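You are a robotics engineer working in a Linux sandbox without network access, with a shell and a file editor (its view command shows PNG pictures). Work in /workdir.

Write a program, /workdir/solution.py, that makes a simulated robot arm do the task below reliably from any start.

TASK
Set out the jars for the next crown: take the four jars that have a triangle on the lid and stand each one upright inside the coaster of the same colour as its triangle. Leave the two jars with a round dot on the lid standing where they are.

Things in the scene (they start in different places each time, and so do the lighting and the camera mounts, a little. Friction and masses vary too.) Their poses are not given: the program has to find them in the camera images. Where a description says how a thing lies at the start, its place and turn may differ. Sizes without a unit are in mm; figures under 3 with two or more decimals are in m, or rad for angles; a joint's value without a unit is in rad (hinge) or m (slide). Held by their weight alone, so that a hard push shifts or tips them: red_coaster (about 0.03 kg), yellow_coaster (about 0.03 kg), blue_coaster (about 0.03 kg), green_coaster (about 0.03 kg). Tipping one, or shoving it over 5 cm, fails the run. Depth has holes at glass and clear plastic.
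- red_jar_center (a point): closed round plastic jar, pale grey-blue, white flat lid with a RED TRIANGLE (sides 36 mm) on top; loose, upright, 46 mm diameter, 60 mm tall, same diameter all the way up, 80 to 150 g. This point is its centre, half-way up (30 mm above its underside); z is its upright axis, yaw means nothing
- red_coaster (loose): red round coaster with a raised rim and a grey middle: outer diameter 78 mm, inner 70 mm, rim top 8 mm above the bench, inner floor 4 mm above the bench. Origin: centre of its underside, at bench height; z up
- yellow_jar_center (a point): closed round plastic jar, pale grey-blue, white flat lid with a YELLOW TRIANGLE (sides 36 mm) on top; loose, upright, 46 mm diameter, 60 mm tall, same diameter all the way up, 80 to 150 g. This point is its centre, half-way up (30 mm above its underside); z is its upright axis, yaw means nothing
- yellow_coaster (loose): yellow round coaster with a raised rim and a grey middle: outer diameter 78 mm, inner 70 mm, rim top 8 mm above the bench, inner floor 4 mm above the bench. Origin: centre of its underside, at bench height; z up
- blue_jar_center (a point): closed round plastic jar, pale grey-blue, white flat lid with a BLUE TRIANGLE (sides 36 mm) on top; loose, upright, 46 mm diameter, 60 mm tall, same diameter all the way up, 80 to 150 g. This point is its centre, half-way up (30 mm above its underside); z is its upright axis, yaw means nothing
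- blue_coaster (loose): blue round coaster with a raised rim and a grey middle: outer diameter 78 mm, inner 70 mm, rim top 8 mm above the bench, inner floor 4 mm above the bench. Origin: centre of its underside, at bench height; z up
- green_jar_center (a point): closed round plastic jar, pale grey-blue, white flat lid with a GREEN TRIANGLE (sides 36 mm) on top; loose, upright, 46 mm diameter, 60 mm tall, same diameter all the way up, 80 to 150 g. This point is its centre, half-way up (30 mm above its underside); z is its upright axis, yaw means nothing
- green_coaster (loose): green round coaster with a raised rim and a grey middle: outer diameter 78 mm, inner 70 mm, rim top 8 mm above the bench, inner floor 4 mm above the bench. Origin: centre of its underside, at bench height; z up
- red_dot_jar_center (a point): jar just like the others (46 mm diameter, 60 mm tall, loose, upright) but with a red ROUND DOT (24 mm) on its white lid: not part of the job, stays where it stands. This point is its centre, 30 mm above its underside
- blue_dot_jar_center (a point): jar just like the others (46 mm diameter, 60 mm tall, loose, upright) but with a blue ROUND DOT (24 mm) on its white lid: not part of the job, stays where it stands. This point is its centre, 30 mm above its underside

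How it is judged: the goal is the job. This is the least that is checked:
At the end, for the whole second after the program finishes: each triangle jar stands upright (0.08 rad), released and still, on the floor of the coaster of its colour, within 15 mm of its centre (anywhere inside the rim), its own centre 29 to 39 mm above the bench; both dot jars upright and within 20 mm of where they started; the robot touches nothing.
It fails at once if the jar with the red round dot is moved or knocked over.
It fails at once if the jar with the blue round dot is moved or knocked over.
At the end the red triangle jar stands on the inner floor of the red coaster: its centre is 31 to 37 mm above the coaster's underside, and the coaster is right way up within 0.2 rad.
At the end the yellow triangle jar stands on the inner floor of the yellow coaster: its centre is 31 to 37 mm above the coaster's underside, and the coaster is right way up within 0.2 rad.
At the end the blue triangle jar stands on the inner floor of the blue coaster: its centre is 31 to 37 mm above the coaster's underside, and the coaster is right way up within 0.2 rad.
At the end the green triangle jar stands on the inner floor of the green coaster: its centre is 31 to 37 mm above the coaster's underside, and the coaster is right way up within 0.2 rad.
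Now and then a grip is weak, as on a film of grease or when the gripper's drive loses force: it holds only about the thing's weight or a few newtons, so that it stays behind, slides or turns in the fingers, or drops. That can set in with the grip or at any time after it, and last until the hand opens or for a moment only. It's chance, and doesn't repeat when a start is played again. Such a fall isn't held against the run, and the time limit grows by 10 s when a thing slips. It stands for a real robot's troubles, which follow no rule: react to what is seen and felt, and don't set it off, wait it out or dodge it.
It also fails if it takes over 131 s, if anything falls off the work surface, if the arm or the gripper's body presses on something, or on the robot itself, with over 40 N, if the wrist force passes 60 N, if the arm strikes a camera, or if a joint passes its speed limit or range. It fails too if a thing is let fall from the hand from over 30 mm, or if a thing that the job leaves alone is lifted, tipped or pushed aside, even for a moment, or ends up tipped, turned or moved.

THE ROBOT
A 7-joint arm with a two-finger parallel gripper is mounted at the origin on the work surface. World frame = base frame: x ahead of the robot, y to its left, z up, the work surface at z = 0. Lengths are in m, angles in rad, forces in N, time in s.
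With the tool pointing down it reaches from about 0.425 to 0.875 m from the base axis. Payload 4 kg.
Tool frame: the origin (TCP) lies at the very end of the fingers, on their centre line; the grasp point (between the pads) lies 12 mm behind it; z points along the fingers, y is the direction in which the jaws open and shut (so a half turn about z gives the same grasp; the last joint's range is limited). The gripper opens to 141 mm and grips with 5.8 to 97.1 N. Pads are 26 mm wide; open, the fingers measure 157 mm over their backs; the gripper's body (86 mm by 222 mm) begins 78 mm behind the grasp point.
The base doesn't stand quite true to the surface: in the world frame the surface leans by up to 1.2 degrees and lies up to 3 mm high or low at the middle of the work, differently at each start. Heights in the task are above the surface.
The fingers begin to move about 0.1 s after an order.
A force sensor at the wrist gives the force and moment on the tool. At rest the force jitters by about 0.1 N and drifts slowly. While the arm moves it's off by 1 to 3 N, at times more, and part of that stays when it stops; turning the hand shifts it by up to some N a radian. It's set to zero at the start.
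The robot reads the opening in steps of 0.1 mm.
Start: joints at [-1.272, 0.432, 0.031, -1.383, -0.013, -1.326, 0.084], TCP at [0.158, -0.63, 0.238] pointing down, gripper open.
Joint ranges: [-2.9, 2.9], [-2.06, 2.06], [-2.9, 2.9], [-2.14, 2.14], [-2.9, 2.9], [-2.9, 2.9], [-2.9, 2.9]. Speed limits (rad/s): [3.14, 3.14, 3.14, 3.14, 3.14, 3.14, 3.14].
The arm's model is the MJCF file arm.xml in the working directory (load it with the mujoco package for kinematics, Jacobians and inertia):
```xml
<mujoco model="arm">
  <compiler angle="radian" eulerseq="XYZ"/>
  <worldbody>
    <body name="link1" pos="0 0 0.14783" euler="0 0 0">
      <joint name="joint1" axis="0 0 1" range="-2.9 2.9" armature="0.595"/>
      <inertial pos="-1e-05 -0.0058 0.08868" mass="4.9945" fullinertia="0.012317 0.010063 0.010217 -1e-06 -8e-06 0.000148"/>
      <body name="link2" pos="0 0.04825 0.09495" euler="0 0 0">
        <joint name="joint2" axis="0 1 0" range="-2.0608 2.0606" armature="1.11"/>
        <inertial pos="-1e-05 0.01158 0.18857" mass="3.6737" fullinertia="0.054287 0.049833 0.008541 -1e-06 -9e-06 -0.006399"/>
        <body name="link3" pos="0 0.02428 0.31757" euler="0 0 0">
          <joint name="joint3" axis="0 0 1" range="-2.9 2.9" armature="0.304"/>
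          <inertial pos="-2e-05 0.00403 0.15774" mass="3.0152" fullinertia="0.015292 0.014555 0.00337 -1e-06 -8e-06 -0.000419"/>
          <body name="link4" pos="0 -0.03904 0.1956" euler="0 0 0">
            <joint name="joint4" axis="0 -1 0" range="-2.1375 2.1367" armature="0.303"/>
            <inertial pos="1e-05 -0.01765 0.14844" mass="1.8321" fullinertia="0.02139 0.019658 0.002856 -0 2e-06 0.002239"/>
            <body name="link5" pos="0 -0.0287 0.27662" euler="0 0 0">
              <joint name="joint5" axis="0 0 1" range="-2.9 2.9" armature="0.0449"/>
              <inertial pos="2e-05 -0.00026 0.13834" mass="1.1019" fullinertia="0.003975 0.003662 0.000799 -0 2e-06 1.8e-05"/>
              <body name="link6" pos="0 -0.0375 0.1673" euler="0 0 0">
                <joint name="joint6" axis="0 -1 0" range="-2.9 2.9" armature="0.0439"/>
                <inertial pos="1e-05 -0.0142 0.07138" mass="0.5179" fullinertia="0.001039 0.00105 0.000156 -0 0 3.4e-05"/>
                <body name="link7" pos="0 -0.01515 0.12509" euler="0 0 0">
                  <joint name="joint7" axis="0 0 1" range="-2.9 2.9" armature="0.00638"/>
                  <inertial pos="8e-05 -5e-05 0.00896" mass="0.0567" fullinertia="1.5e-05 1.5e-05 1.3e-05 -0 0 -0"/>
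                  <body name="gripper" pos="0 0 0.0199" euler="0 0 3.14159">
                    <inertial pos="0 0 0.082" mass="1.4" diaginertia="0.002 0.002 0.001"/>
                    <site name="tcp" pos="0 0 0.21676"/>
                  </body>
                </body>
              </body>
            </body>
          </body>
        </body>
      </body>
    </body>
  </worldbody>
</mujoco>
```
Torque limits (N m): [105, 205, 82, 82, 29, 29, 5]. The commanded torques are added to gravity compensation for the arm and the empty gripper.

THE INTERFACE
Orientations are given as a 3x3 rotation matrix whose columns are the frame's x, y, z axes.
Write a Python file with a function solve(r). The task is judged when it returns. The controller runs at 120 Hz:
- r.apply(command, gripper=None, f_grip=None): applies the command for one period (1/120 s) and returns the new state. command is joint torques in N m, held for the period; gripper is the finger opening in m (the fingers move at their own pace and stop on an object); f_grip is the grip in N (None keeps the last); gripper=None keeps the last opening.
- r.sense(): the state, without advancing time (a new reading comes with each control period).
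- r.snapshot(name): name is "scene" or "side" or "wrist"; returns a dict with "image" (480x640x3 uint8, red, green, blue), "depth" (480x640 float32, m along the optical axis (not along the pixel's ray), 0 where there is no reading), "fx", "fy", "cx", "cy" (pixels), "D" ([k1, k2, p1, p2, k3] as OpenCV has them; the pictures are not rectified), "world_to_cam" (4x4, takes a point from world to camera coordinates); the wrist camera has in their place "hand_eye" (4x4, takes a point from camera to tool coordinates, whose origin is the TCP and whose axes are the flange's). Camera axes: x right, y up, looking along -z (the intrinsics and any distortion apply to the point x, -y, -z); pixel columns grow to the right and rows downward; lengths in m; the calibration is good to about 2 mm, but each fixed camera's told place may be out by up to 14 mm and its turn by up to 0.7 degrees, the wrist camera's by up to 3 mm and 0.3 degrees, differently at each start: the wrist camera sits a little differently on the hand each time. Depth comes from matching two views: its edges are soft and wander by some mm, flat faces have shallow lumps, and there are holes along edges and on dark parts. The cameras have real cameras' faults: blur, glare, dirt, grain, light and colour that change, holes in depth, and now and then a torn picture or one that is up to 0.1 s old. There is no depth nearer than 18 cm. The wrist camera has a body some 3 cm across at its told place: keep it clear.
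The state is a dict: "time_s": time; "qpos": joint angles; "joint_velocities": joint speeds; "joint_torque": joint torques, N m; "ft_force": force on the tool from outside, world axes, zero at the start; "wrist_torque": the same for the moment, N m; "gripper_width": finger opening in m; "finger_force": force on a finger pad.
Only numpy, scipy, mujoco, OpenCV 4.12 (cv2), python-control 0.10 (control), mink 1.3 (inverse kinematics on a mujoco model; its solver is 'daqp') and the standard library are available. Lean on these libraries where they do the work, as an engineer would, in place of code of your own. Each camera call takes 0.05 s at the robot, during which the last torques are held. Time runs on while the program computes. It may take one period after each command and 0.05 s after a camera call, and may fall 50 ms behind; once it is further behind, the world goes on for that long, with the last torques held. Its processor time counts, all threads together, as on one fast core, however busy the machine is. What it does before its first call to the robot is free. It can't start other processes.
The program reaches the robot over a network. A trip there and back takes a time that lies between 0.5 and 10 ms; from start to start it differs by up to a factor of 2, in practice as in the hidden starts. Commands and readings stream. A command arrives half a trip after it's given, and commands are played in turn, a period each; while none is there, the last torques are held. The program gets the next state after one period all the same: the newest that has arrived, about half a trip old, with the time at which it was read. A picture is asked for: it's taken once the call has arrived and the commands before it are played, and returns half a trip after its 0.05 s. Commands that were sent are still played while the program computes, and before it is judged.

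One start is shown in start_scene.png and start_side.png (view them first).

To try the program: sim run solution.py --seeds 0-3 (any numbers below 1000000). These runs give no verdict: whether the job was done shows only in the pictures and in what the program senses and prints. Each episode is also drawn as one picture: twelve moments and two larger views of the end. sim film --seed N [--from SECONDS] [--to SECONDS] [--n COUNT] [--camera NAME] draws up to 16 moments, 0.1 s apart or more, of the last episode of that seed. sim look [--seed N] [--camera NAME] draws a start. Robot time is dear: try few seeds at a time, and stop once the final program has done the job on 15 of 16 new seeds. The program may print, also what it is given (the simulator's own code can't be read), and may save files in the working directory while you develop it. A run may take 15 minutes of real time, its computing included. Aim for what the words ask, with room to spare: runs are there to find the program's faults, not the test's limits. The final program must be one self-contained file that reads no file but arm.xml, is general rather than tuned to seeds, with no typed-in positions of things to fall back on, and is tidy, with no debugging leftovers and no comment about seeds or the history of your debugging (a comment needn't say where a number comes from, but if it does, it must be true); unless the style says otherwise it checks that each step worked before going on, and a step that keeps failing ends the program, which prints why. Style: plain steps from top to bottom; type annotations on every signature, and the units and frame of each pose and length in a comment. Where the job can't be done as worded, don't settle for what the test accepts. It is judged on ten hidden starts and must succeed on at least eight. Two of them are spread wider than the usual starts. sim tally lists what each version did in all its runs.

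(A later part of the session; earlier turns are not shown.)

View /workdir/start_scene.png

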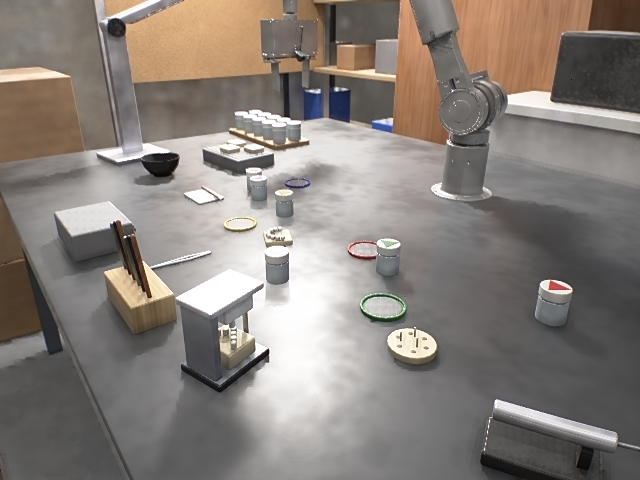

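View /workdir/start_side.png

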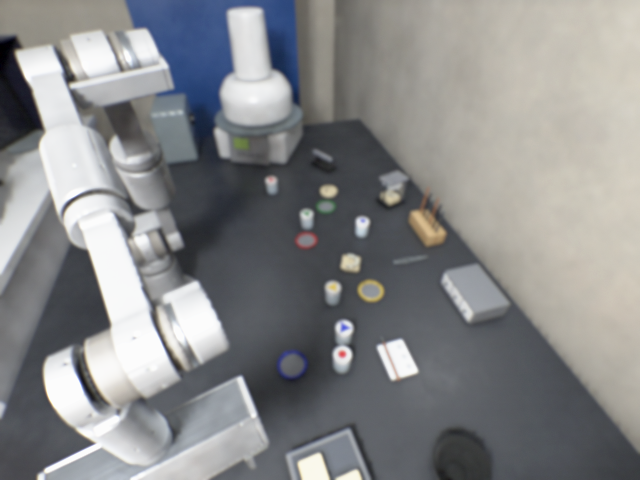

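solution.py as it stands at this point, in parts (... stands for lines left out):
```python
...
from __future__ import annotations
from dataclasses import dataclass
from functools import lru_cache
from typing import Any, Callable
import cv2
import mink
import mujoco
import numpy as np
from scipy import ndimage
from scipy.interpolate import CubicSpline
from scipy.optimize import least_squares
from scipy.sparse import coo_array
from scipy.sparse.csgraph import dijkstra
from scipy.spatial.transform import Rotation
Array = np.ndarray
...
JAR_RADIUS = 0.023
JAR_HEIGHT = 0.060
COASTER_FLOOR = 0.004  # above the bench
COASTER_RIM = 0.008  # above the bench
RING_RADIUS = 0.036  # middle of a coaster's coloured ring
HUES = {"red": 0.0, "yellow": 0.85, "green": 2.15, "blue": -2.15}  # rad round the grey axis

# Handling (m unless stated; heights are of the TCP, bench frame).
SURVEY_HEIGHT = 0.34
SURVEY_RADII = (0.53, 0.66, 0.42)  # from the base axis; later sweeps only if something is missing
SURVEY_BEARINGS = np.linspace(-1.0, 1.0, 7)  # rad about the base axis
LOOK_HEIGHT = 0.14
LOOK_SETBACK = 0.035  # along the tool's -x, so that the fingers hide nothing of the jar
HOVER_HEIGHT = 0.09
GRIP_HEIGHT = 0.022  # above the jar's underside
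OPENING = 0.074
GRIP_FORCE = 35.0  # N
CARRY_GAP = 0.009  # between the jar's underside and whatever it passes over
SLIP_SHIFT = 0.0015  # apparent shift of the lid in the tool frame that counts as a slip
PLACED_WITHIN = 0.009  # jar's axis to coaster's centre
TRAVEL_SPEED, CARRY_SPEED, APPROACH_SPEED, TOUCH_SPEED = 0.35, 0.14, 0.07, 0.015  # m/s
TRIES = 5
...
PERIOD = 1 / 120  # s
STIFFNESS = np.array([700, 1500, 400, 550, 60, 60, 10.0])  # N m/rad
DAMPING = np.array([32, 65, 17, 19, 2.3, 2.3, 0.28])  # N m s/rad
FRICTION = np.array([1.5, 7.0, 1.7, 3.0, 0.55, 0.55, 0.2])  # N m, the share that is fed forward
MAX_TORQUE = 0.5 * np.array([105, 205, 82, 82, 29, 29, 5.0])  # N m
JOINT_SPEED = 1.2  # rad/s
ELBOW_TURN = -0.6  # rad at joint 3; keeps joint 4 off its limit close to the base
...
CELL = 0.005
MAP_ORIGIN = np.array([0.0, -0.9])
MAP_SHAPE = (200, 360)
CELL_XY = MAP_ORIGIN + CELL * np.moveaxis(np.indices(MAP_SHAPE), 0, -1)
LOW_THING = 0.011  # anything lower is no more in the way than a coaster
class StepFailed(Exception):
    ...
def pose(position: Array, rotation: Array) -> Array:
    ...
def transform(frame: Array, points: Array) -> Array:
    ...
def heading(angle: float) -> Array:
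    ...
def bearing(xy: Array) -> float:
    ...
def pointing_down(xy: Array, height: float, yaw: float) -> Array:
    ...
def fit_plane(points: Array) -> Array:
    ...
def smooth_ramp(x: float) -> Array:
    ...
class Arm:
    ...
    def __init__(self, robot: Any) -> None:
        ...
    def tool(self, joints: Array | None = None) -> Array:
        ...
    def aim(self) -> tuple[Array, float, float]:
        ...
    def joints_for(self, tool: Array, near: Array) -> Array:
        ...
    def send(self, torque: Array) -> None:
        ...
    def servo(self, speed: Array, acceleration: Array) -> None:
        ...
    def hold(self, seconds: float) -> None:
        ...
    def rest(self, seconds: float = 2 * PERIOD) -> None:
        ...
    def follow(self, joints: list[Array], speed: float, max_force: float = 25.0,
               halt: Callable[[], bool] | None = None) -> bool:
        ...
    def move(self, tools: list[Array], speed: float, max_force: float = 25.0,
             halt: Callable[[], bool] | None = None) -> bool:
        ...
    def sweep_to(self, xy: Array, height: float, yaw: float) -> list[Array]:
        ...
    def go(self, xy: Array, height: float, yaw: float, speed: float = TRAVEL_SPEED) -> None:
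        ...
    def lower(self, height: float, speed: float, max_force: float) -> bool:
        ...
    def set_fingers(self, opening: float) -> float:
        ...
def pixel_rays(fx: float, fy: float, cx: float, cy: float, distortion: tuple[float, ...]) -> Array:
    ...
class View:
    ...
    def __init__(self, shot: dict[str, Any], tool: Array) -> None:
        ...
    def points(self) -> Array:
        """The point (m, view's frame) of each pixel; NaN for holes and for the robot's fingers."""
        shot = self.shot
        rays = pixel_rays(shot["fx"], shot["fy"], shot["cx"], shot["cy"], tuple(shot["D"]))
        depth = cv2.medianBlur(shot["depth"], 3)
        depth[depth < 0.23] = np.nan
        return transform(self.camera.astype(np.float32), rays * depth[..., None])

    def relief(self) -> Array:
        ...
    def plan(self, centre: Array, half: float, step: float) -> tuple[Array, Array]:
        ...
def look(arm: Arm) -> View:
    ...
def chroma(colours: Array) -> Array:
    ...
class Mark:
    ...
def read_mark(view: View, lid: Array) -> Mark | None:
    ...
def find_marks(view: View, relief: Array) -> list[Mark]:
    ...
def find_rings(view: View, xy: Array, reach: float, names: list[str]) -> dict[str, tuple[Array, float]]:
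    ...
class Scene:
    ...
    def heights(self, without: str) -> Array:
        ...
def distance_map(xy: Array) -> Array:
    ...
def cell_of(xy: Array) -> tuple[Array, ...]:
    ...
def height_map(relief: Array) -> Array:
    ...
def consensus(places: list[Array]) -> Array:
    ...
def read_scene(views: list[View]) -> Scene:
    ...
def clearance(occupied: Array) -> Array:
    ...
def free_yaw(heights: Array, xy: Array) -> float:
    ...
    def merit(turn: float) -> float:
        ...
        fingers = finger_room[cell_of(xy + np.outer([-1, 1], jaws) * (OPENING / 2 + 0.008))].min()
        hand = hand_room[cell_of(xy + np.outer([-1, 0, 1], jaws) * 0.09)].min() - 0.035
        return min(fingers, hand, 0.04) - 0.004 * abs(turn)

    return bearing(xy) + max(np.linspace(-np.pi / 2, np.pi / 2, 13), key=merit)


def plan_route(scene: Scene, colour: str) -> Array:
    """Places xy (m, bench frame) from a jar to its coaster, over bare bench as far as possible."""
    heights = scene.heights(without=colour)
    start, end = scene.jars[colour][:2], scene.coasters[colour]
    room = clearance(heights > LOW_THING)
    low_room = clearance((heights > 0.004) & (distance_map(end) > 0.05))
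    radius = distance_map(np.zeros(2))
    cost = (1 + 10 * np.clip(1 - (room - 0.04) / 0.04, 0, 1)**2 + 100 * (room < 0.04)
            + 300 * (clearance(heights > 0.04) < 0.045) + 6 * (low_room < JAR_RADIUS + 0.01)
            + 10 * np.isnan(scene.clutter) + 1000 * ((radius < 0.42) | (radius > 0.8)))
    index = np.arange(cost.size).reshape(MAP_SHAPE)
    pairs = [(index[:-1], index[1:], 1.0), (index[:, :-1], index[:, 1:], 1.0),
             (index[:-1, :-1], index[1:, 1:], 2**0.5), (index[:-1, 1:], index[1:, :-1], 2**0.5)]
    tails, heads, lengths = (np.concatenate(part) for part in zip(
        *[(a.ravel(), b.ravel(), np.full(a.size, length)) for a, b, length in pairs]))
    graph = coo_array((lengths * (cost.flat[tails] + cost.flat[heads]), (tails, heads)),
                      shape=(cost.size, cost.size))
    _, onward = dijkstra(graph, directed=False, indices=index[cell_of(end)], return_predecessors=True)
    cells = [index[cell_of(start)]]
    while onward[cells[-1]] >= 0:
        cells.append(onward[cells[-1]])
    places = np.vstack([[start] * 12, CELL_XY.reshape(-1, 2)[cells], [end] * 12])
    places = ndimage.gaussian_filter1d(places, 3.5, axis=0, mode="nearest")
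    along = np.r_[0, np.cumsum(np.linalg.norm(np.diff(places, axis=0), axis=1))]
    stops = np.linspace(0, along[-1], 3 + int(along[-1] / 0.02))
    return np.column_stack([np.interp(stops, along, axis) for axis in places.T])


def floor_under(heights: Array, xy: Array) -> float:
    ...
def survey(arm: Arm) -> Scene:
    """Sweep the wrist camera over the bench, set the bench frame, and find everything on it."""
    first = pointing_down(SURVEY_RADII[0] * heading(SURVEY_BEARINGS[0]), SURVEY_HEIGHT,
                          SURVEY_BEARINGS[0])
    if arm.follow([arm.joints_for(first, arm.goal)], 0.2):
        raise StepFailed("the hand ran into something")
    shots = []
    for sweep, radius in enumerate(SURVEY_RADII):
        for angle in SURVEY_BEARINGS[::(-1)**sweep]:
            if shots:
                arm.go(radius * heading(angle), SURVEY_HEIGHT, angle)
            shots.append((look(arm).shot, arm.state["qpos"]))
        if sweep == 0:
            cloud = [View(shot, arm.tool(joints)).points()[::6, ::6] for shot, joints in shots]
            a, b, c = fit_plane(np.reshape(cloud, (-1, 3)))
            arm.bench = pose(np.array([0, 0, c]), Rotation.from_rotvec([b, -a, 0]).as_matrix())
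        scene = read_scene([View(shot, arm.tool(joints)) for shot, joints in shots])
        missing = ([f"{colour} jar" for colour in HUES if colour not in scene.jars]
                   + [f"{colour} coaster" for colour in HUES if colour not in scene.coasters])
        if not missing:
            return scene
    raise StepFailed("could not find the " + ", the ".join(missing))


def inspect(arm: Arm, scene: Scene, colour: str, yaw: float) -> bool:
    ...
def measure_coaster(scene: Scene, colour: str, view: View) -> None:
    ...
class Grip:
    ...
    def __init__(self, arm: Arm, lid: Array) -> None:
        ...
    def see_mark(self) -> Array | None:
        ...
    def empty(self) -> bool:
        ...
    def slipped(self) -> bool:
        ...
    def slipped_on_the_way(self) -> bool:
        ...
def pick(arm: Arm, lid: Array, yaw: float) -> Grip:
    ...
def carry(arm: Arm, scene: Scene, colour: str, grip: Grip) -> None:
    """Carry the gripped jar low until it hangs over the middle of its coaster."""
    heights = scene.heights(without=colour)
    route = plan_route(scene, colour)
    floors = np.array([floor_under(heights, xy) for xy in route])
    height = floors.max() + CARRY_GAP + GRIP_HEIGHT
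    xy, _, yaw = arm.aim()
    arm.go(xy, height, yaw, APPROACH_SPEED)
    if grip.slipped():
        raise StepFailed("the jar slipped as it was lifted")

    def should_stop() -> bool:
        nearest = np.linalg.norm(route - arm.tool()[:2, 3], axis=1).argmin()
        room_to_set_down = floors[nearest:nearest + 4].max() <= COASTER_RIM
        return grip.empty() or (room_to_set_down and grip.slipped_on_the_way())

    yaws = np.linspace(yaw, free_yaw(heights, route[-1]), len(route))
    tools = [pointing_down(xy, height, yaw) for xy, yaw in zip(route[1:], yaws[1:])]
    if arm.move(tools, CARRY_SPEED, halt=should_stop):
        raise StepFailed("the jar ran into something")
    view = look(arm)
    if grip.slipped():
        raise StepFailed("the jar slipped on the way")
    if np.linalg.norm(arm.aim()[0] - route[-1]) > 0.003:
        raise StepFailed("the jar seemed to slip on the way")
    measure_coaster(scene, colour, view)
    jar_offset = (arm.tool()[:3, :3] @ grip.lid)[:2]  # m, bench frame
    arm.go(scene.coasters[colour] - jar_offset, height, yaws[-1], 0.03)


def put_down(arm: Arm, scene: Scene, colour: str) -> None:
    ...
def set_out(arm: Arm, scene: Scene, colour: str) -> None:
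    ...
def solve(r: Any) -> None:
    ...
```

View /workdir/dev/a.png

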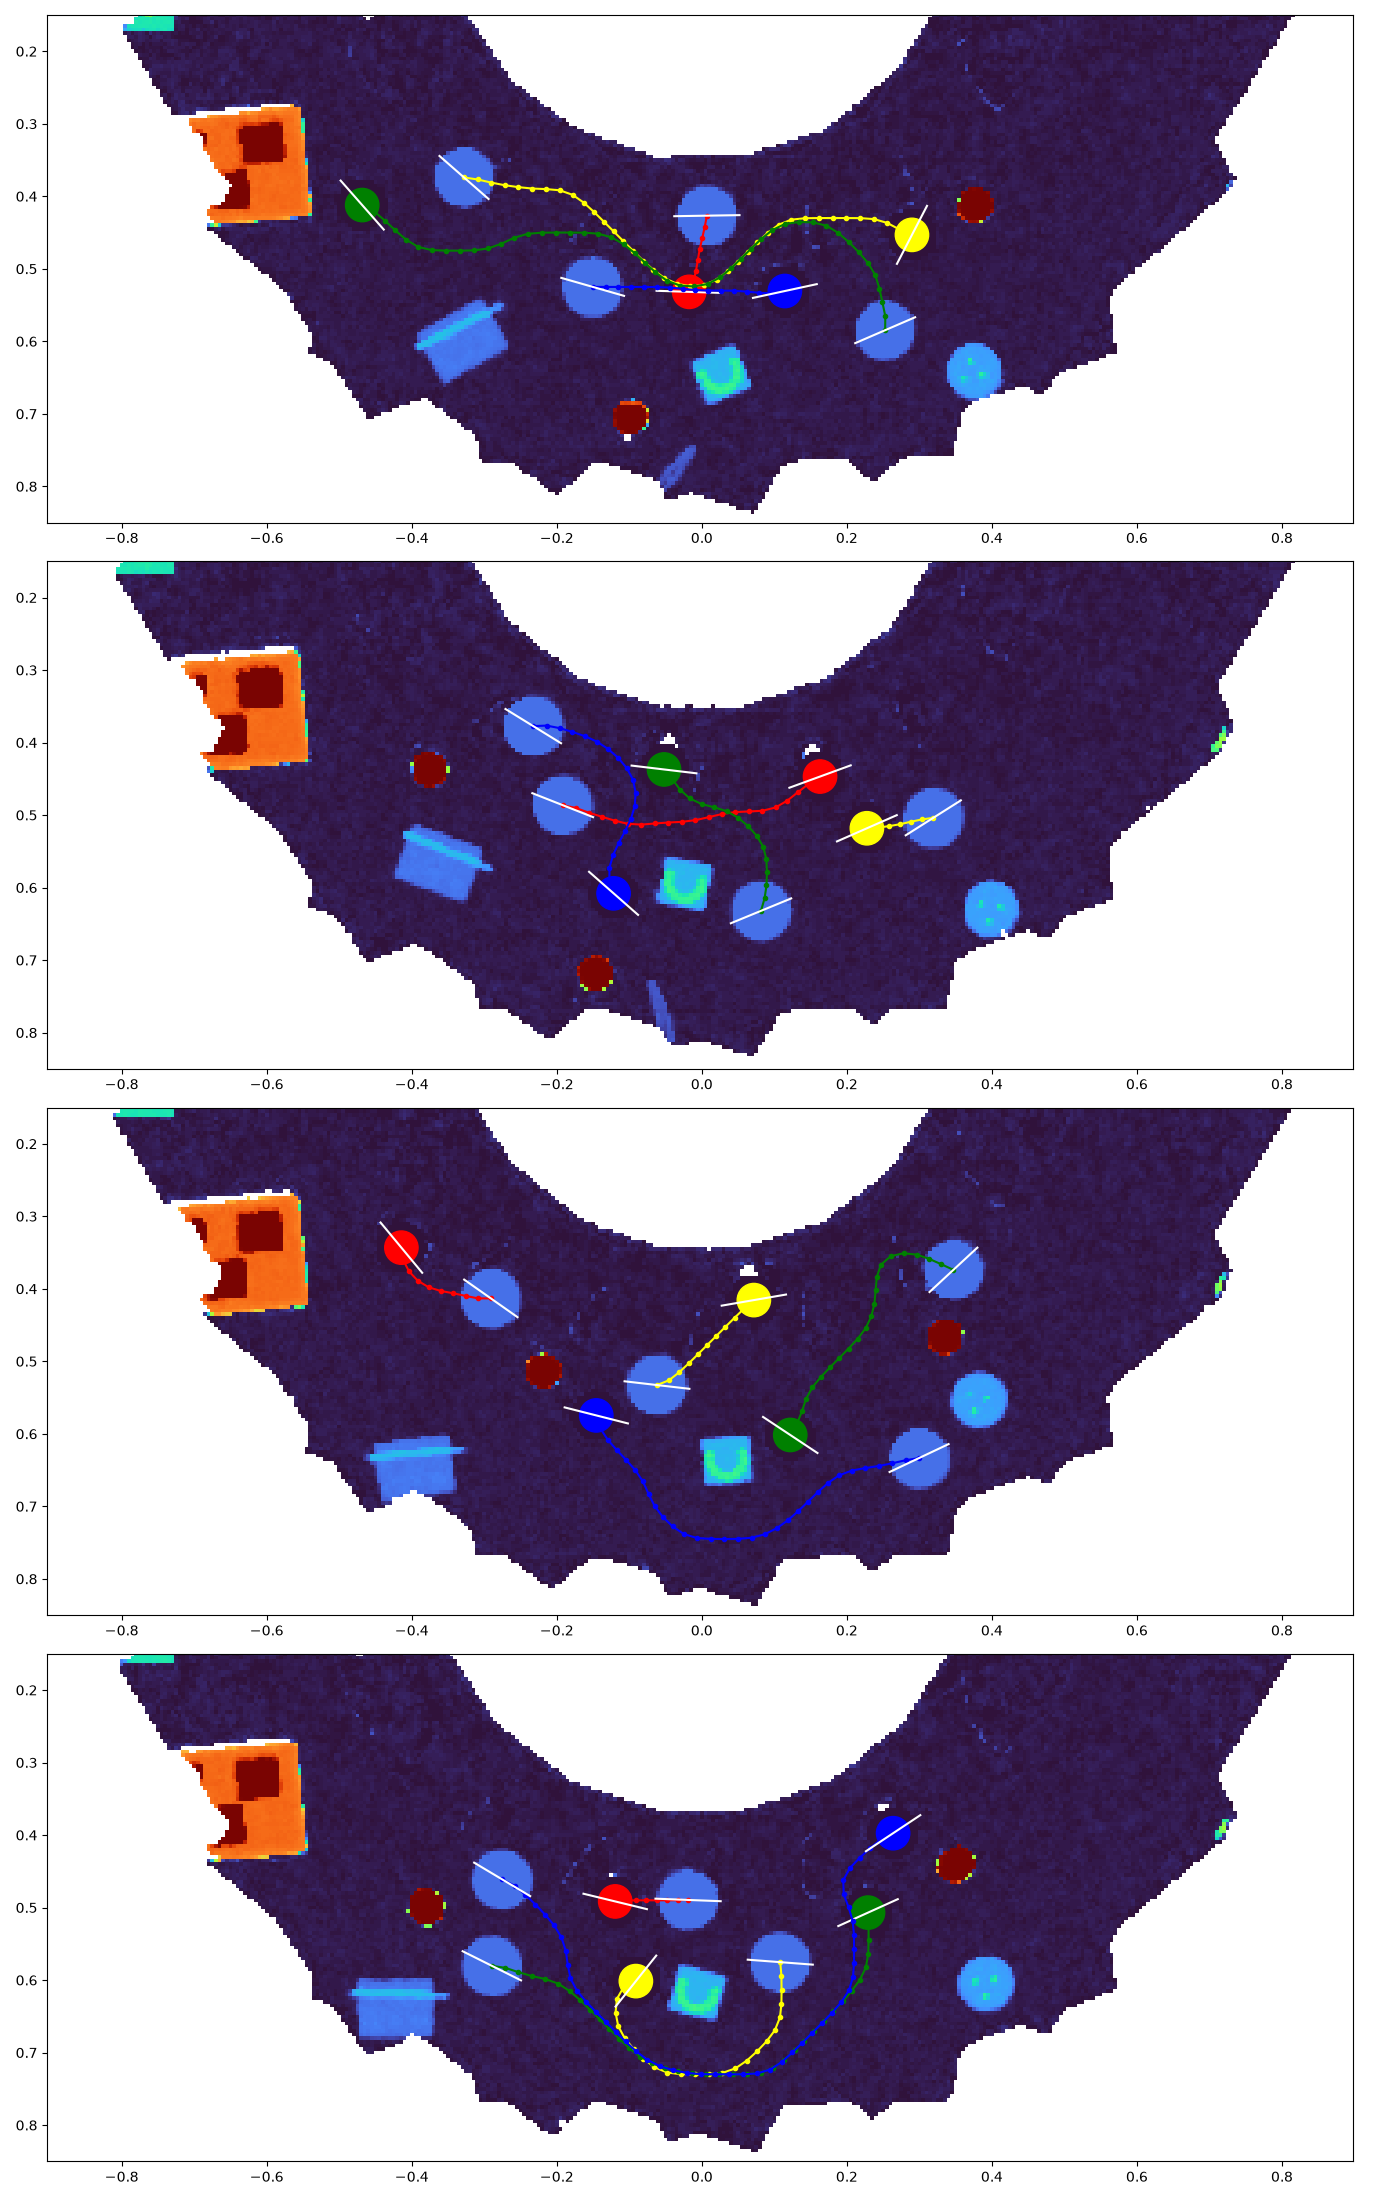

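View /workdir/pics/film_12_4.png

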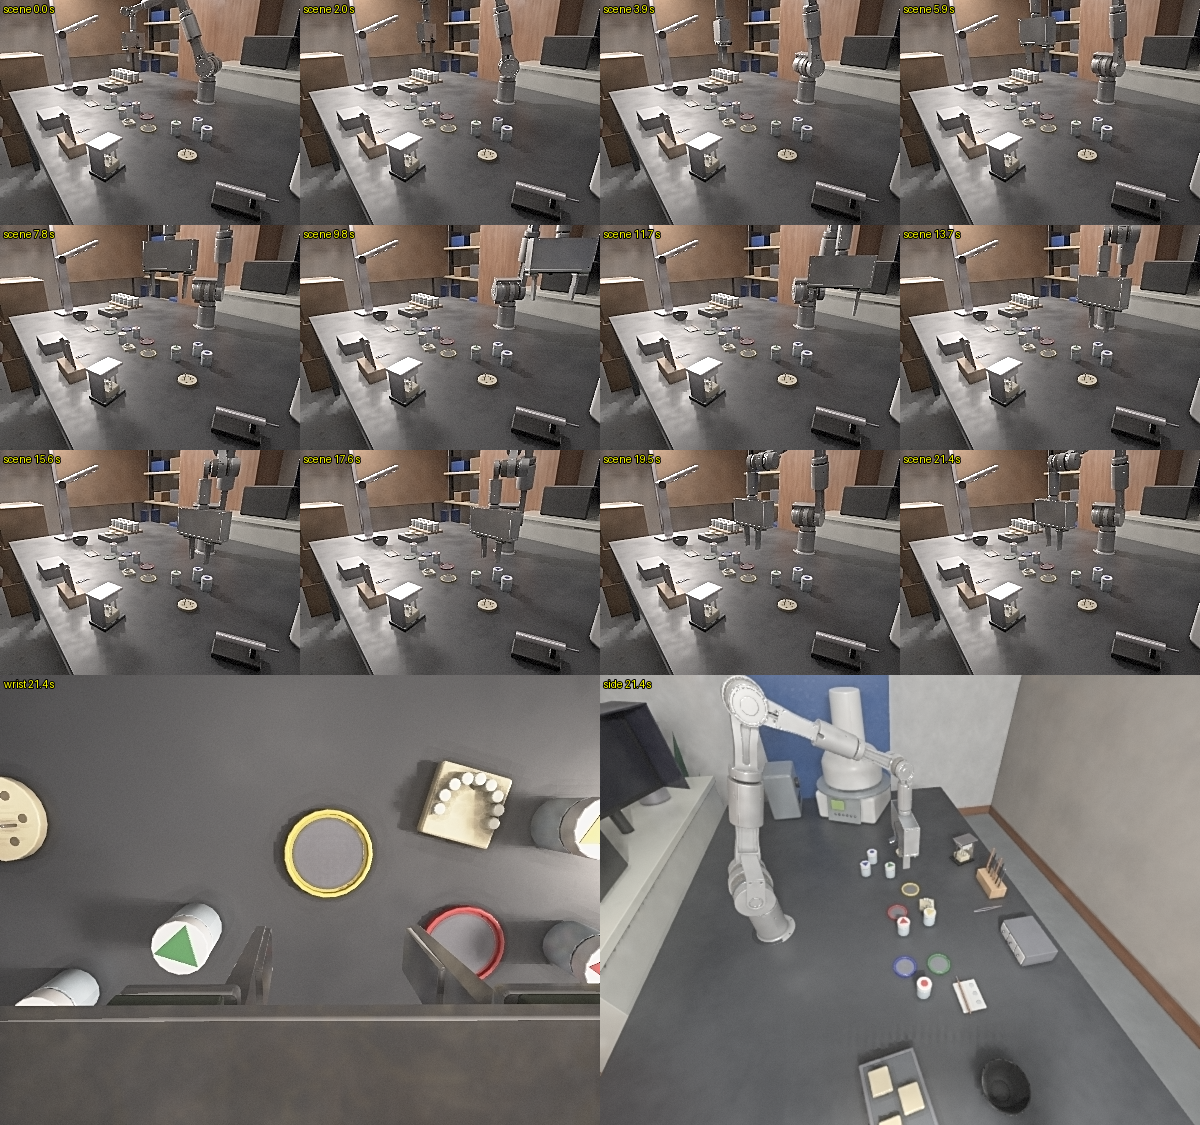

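```bash
cd /workdir && python - <<'E'
s=open("solution.py").read()
s=s.replace('''SURVEY_RADII = (0.53, 0.66, 0.42)  # from the base axis; later sweeps only if something is missing
SURVEY_BEARINGS = np.linspace(-1.0, 1.0, 7)  # rad about the base axis
''','''# Sweeps about the base axis: radius, first and last bearing (rad). The later ones are spares.
SWEEPS = ((0.53, -0.87, 0.87), (0.66, 0.7, -0.7), (0.42, -0.95, 0.95))
''')
s=s.replace('''    first = pointing_down(SURVEY_RADII[0] * heading(SURVEY_BEARINGS[0]), SURVEY_HEIGHT,
                          SURVEY_BEARINGS[0])
''','''    radius, angle, _ = SWEEPS[0]
    first = pointing_down(radius * heading(angle), SURVEY_HEIGHT, angle)
''').replace('''    for sweep, radius in enumerate(SURVEY_RADII):
        for angle in SURVEY_BEARINGS[::(-1)**sweep]:''','''    for sweep, (radius, start, end) in enumerate(SWEEPS):
        for angle in np.linspace(start, end, 7):''')
s=s.replace('''        depth[depth < 0.23] = np.nan
''','''        fingers = cv2.dilate(np.uint8((depth > 0) & (depth < 0.23)), np.ones((15, 15)))
        depth[(depth == 0) | (fingers > 0)] = np.nan
''')
open("solution.py","w").write(s)
E
cat > dev/wrap.py <<'E'
import pickle,glob,os,sys,types,numpy as np
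S=types.ModuleType("S"); sys.modules["S"]=S
exec(compile(open("solution.py").read(),"solution.py","exec"),S.__dict__)
LOG=[];EV=[];MK=[];SH=[];A=[]
def wrap(o,n,show=False):
    f=getattr(o,n)
    def g(*a,**k):
        t=A[0].state["time_s"] if A else 0
        x="EXC"
        try: x=f(*a,**k); return x
        finally: EV.append((t,A[0].state["time_s"],n,x if show else None))
    setattr(o,n,g)
for n in("survey","pick","carry","put_down"): wrap(S,n)
wrap(S,"inspect",True); wrap(S.Arm,"lower",True); wrap(S,"plan_route",True)
_s=S.Arm.send
def send(self,t):
    if not A: A.append(self)
    s=self.state; LOG.append(np.r_[s["time_s"],self.goal,s["qpos"],s["joint_velocities"],t,s["ft_force"],s["gripper_width"],s["finger_force"]]); _s(self,t)
S.Arm.send=send
_m=S.Grip.see_mark
def see(self):
    m=_m(self); ref=getattr(self,"mark",None)
    if ref is not None: MK.append((self.arm.state["time_s"],*((m-ref)[:2] if m is not None else (np.nan,np.nan))))
    return m
S.Grip.see_mark=see
_c=S.measure_coaster
def mc(scene,colour,view):
    old=scene.coasters[colour].copy(); _c(scene,colour,view); EV.append((A[0].state["time_s"],0,"coaster",((scene.coasters[colour]-old)*1e3).round(1)))
S.measure_coaster=mc
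class R:
    def __init__(s,r): s.r=r; s.apply=r.apply; s.sense=r.sense
    def snapshot(s,n):
        p=s.r.snapshot(n); SH.append((A[0].state["time_s"],p,A[0].tool(),A[0].state["qpos"])); return p
def solve(r):
    try: S.solve(R(r))
    finally:
        n=len(glob.glob("dev/run*.pkl"))
        L=np.array(LOG); M=np.array(MK).reshape(-1,3)
        print("log",n,"t=%.1f"%L[-1,0],"mark shift mm p50/p95/max",np.nanpercentile(np.hypot(M[:,1],M[:,2])*1e3,[50,95,100]).round(2) if len(M) else None,"none",int(np.isnan(M[:,1]).sum()))
        pickle.dump(dict(L=L,EV=EV,MK=M,SH=SH,bench=A[0].bench),open(f"dev/run{n}.pkl","wb"))
E
cat > dev/pl.py <<'E'
import sys,pickle; sys.path.insert(0,".")
from solution import *
import matplotlib; matplotlib.use("Agg"); import matplotlib.pyplot as plt
D=pickle.load(open(f"dev/run{sys.argv[1]}.pkl","rb")); L=D["L"]
t0,t1=(map(float,sys.argv[2:4]) if len(sys.argv)>2 else (0,999))
class R:
    def sense(s): return {"qpos":np.zeros(7),"gripper_width":0}
a=Arm(R()); a.bench=D["bench"]; L=L[(L[:,0]>t0)&(L[:,0]<t1)]; t=L[:,0]
P=np.array([a.tool(l[8:15])[:3,3] for l in L]); G=np.array([a.tool(l[1:8])[:3,3] for l in L])
f,ax=plt.subplots(6,figsize=(20,14),sharex=True)
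ax[0].plot(t,(P-G)*1e3);ax[1].plot(t,P[:,2]*1e3);ax[1].set_ylim(0,150);ax[2].plot(t,L[:,15:22]);ax[3].plot(t,L[:,29:32]);ax[4].plot(t,L[:,32]*1e3,t,L[:,33])
M=D["MK"];M=M[(M[:,0]>t0)&(M[:,0]<t1)];ax[5].plot(M[:,0],np.nan_to_num(M[:,1:]*1e3,nan=9),".")
[x.grid() for x in ax];plt.tight_layout();plt.savefig("dev/a.png")
for e in sorted(D["EV"],key=lambda e:e[0]):
    if t0<=e[0]<t1: print("%.1f-%.1f"%e[:2],e[2],len(e[3]) if e[2]=="plan_route" else e[3])
E
sim run dev/wrap.py --seeds 1; python dev/pl.py 0
```

View /workdir/dev/a.png

```text
seed 1: stopped at 78.08 s: the program stopped with an error, or used up its computing time (78.08 s, 1.63 s of it while the program computed)
  peaks (forces smoothed over 0.04 s; joint_speed as a share of its limit): {'wrist_N': 6.12, 'joint_speed': 0.32}
  printed:
    Traceback (most recent call last):
      File "/workdir/dev/wrap.py", line 40, in solve
        pickle.dump(dict(L=L,EV=EV,MK=M,SH=SH,bench=A[0].bench),open(f"dev/run{n}.pkl","wb"))
        ~~~~~~~~~~~^^^^^^^^^^^^^^^^^^^^^^^^^^^^^^^^^^^^^^^^^^^^^^^^^^^^^^^^^^^^^^^^^^^^^^^^^^
    OSError: [Errno 27] File too large
    yellow: the jar slipped as it was lifted
    yellow: stands in its coaster, 0.6 mm from the centre
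    green: stands in its coaster, 1.6 mm from the centre
    blue: stands in its coaster, 1.8 mm from the centre
    red: stands in its coaster, 1.3 mm from the centre
    log 0 t=78.1 mark shift mm p50/p95/max [0.27 0.79 8.77] none 0
seed 1 drawn, picture: /workdir/pics/film_13_1.png
1 run
Traceback (most recent call last):
  File "/workdir/dev/pl.py", line 4, in <module>
    D=pickle.load(open(f"dev/run{sys.argv[1]}.pkl","rb")); L=D["L"]
_pickle.UnpicklingError: pickle data was truncated
```

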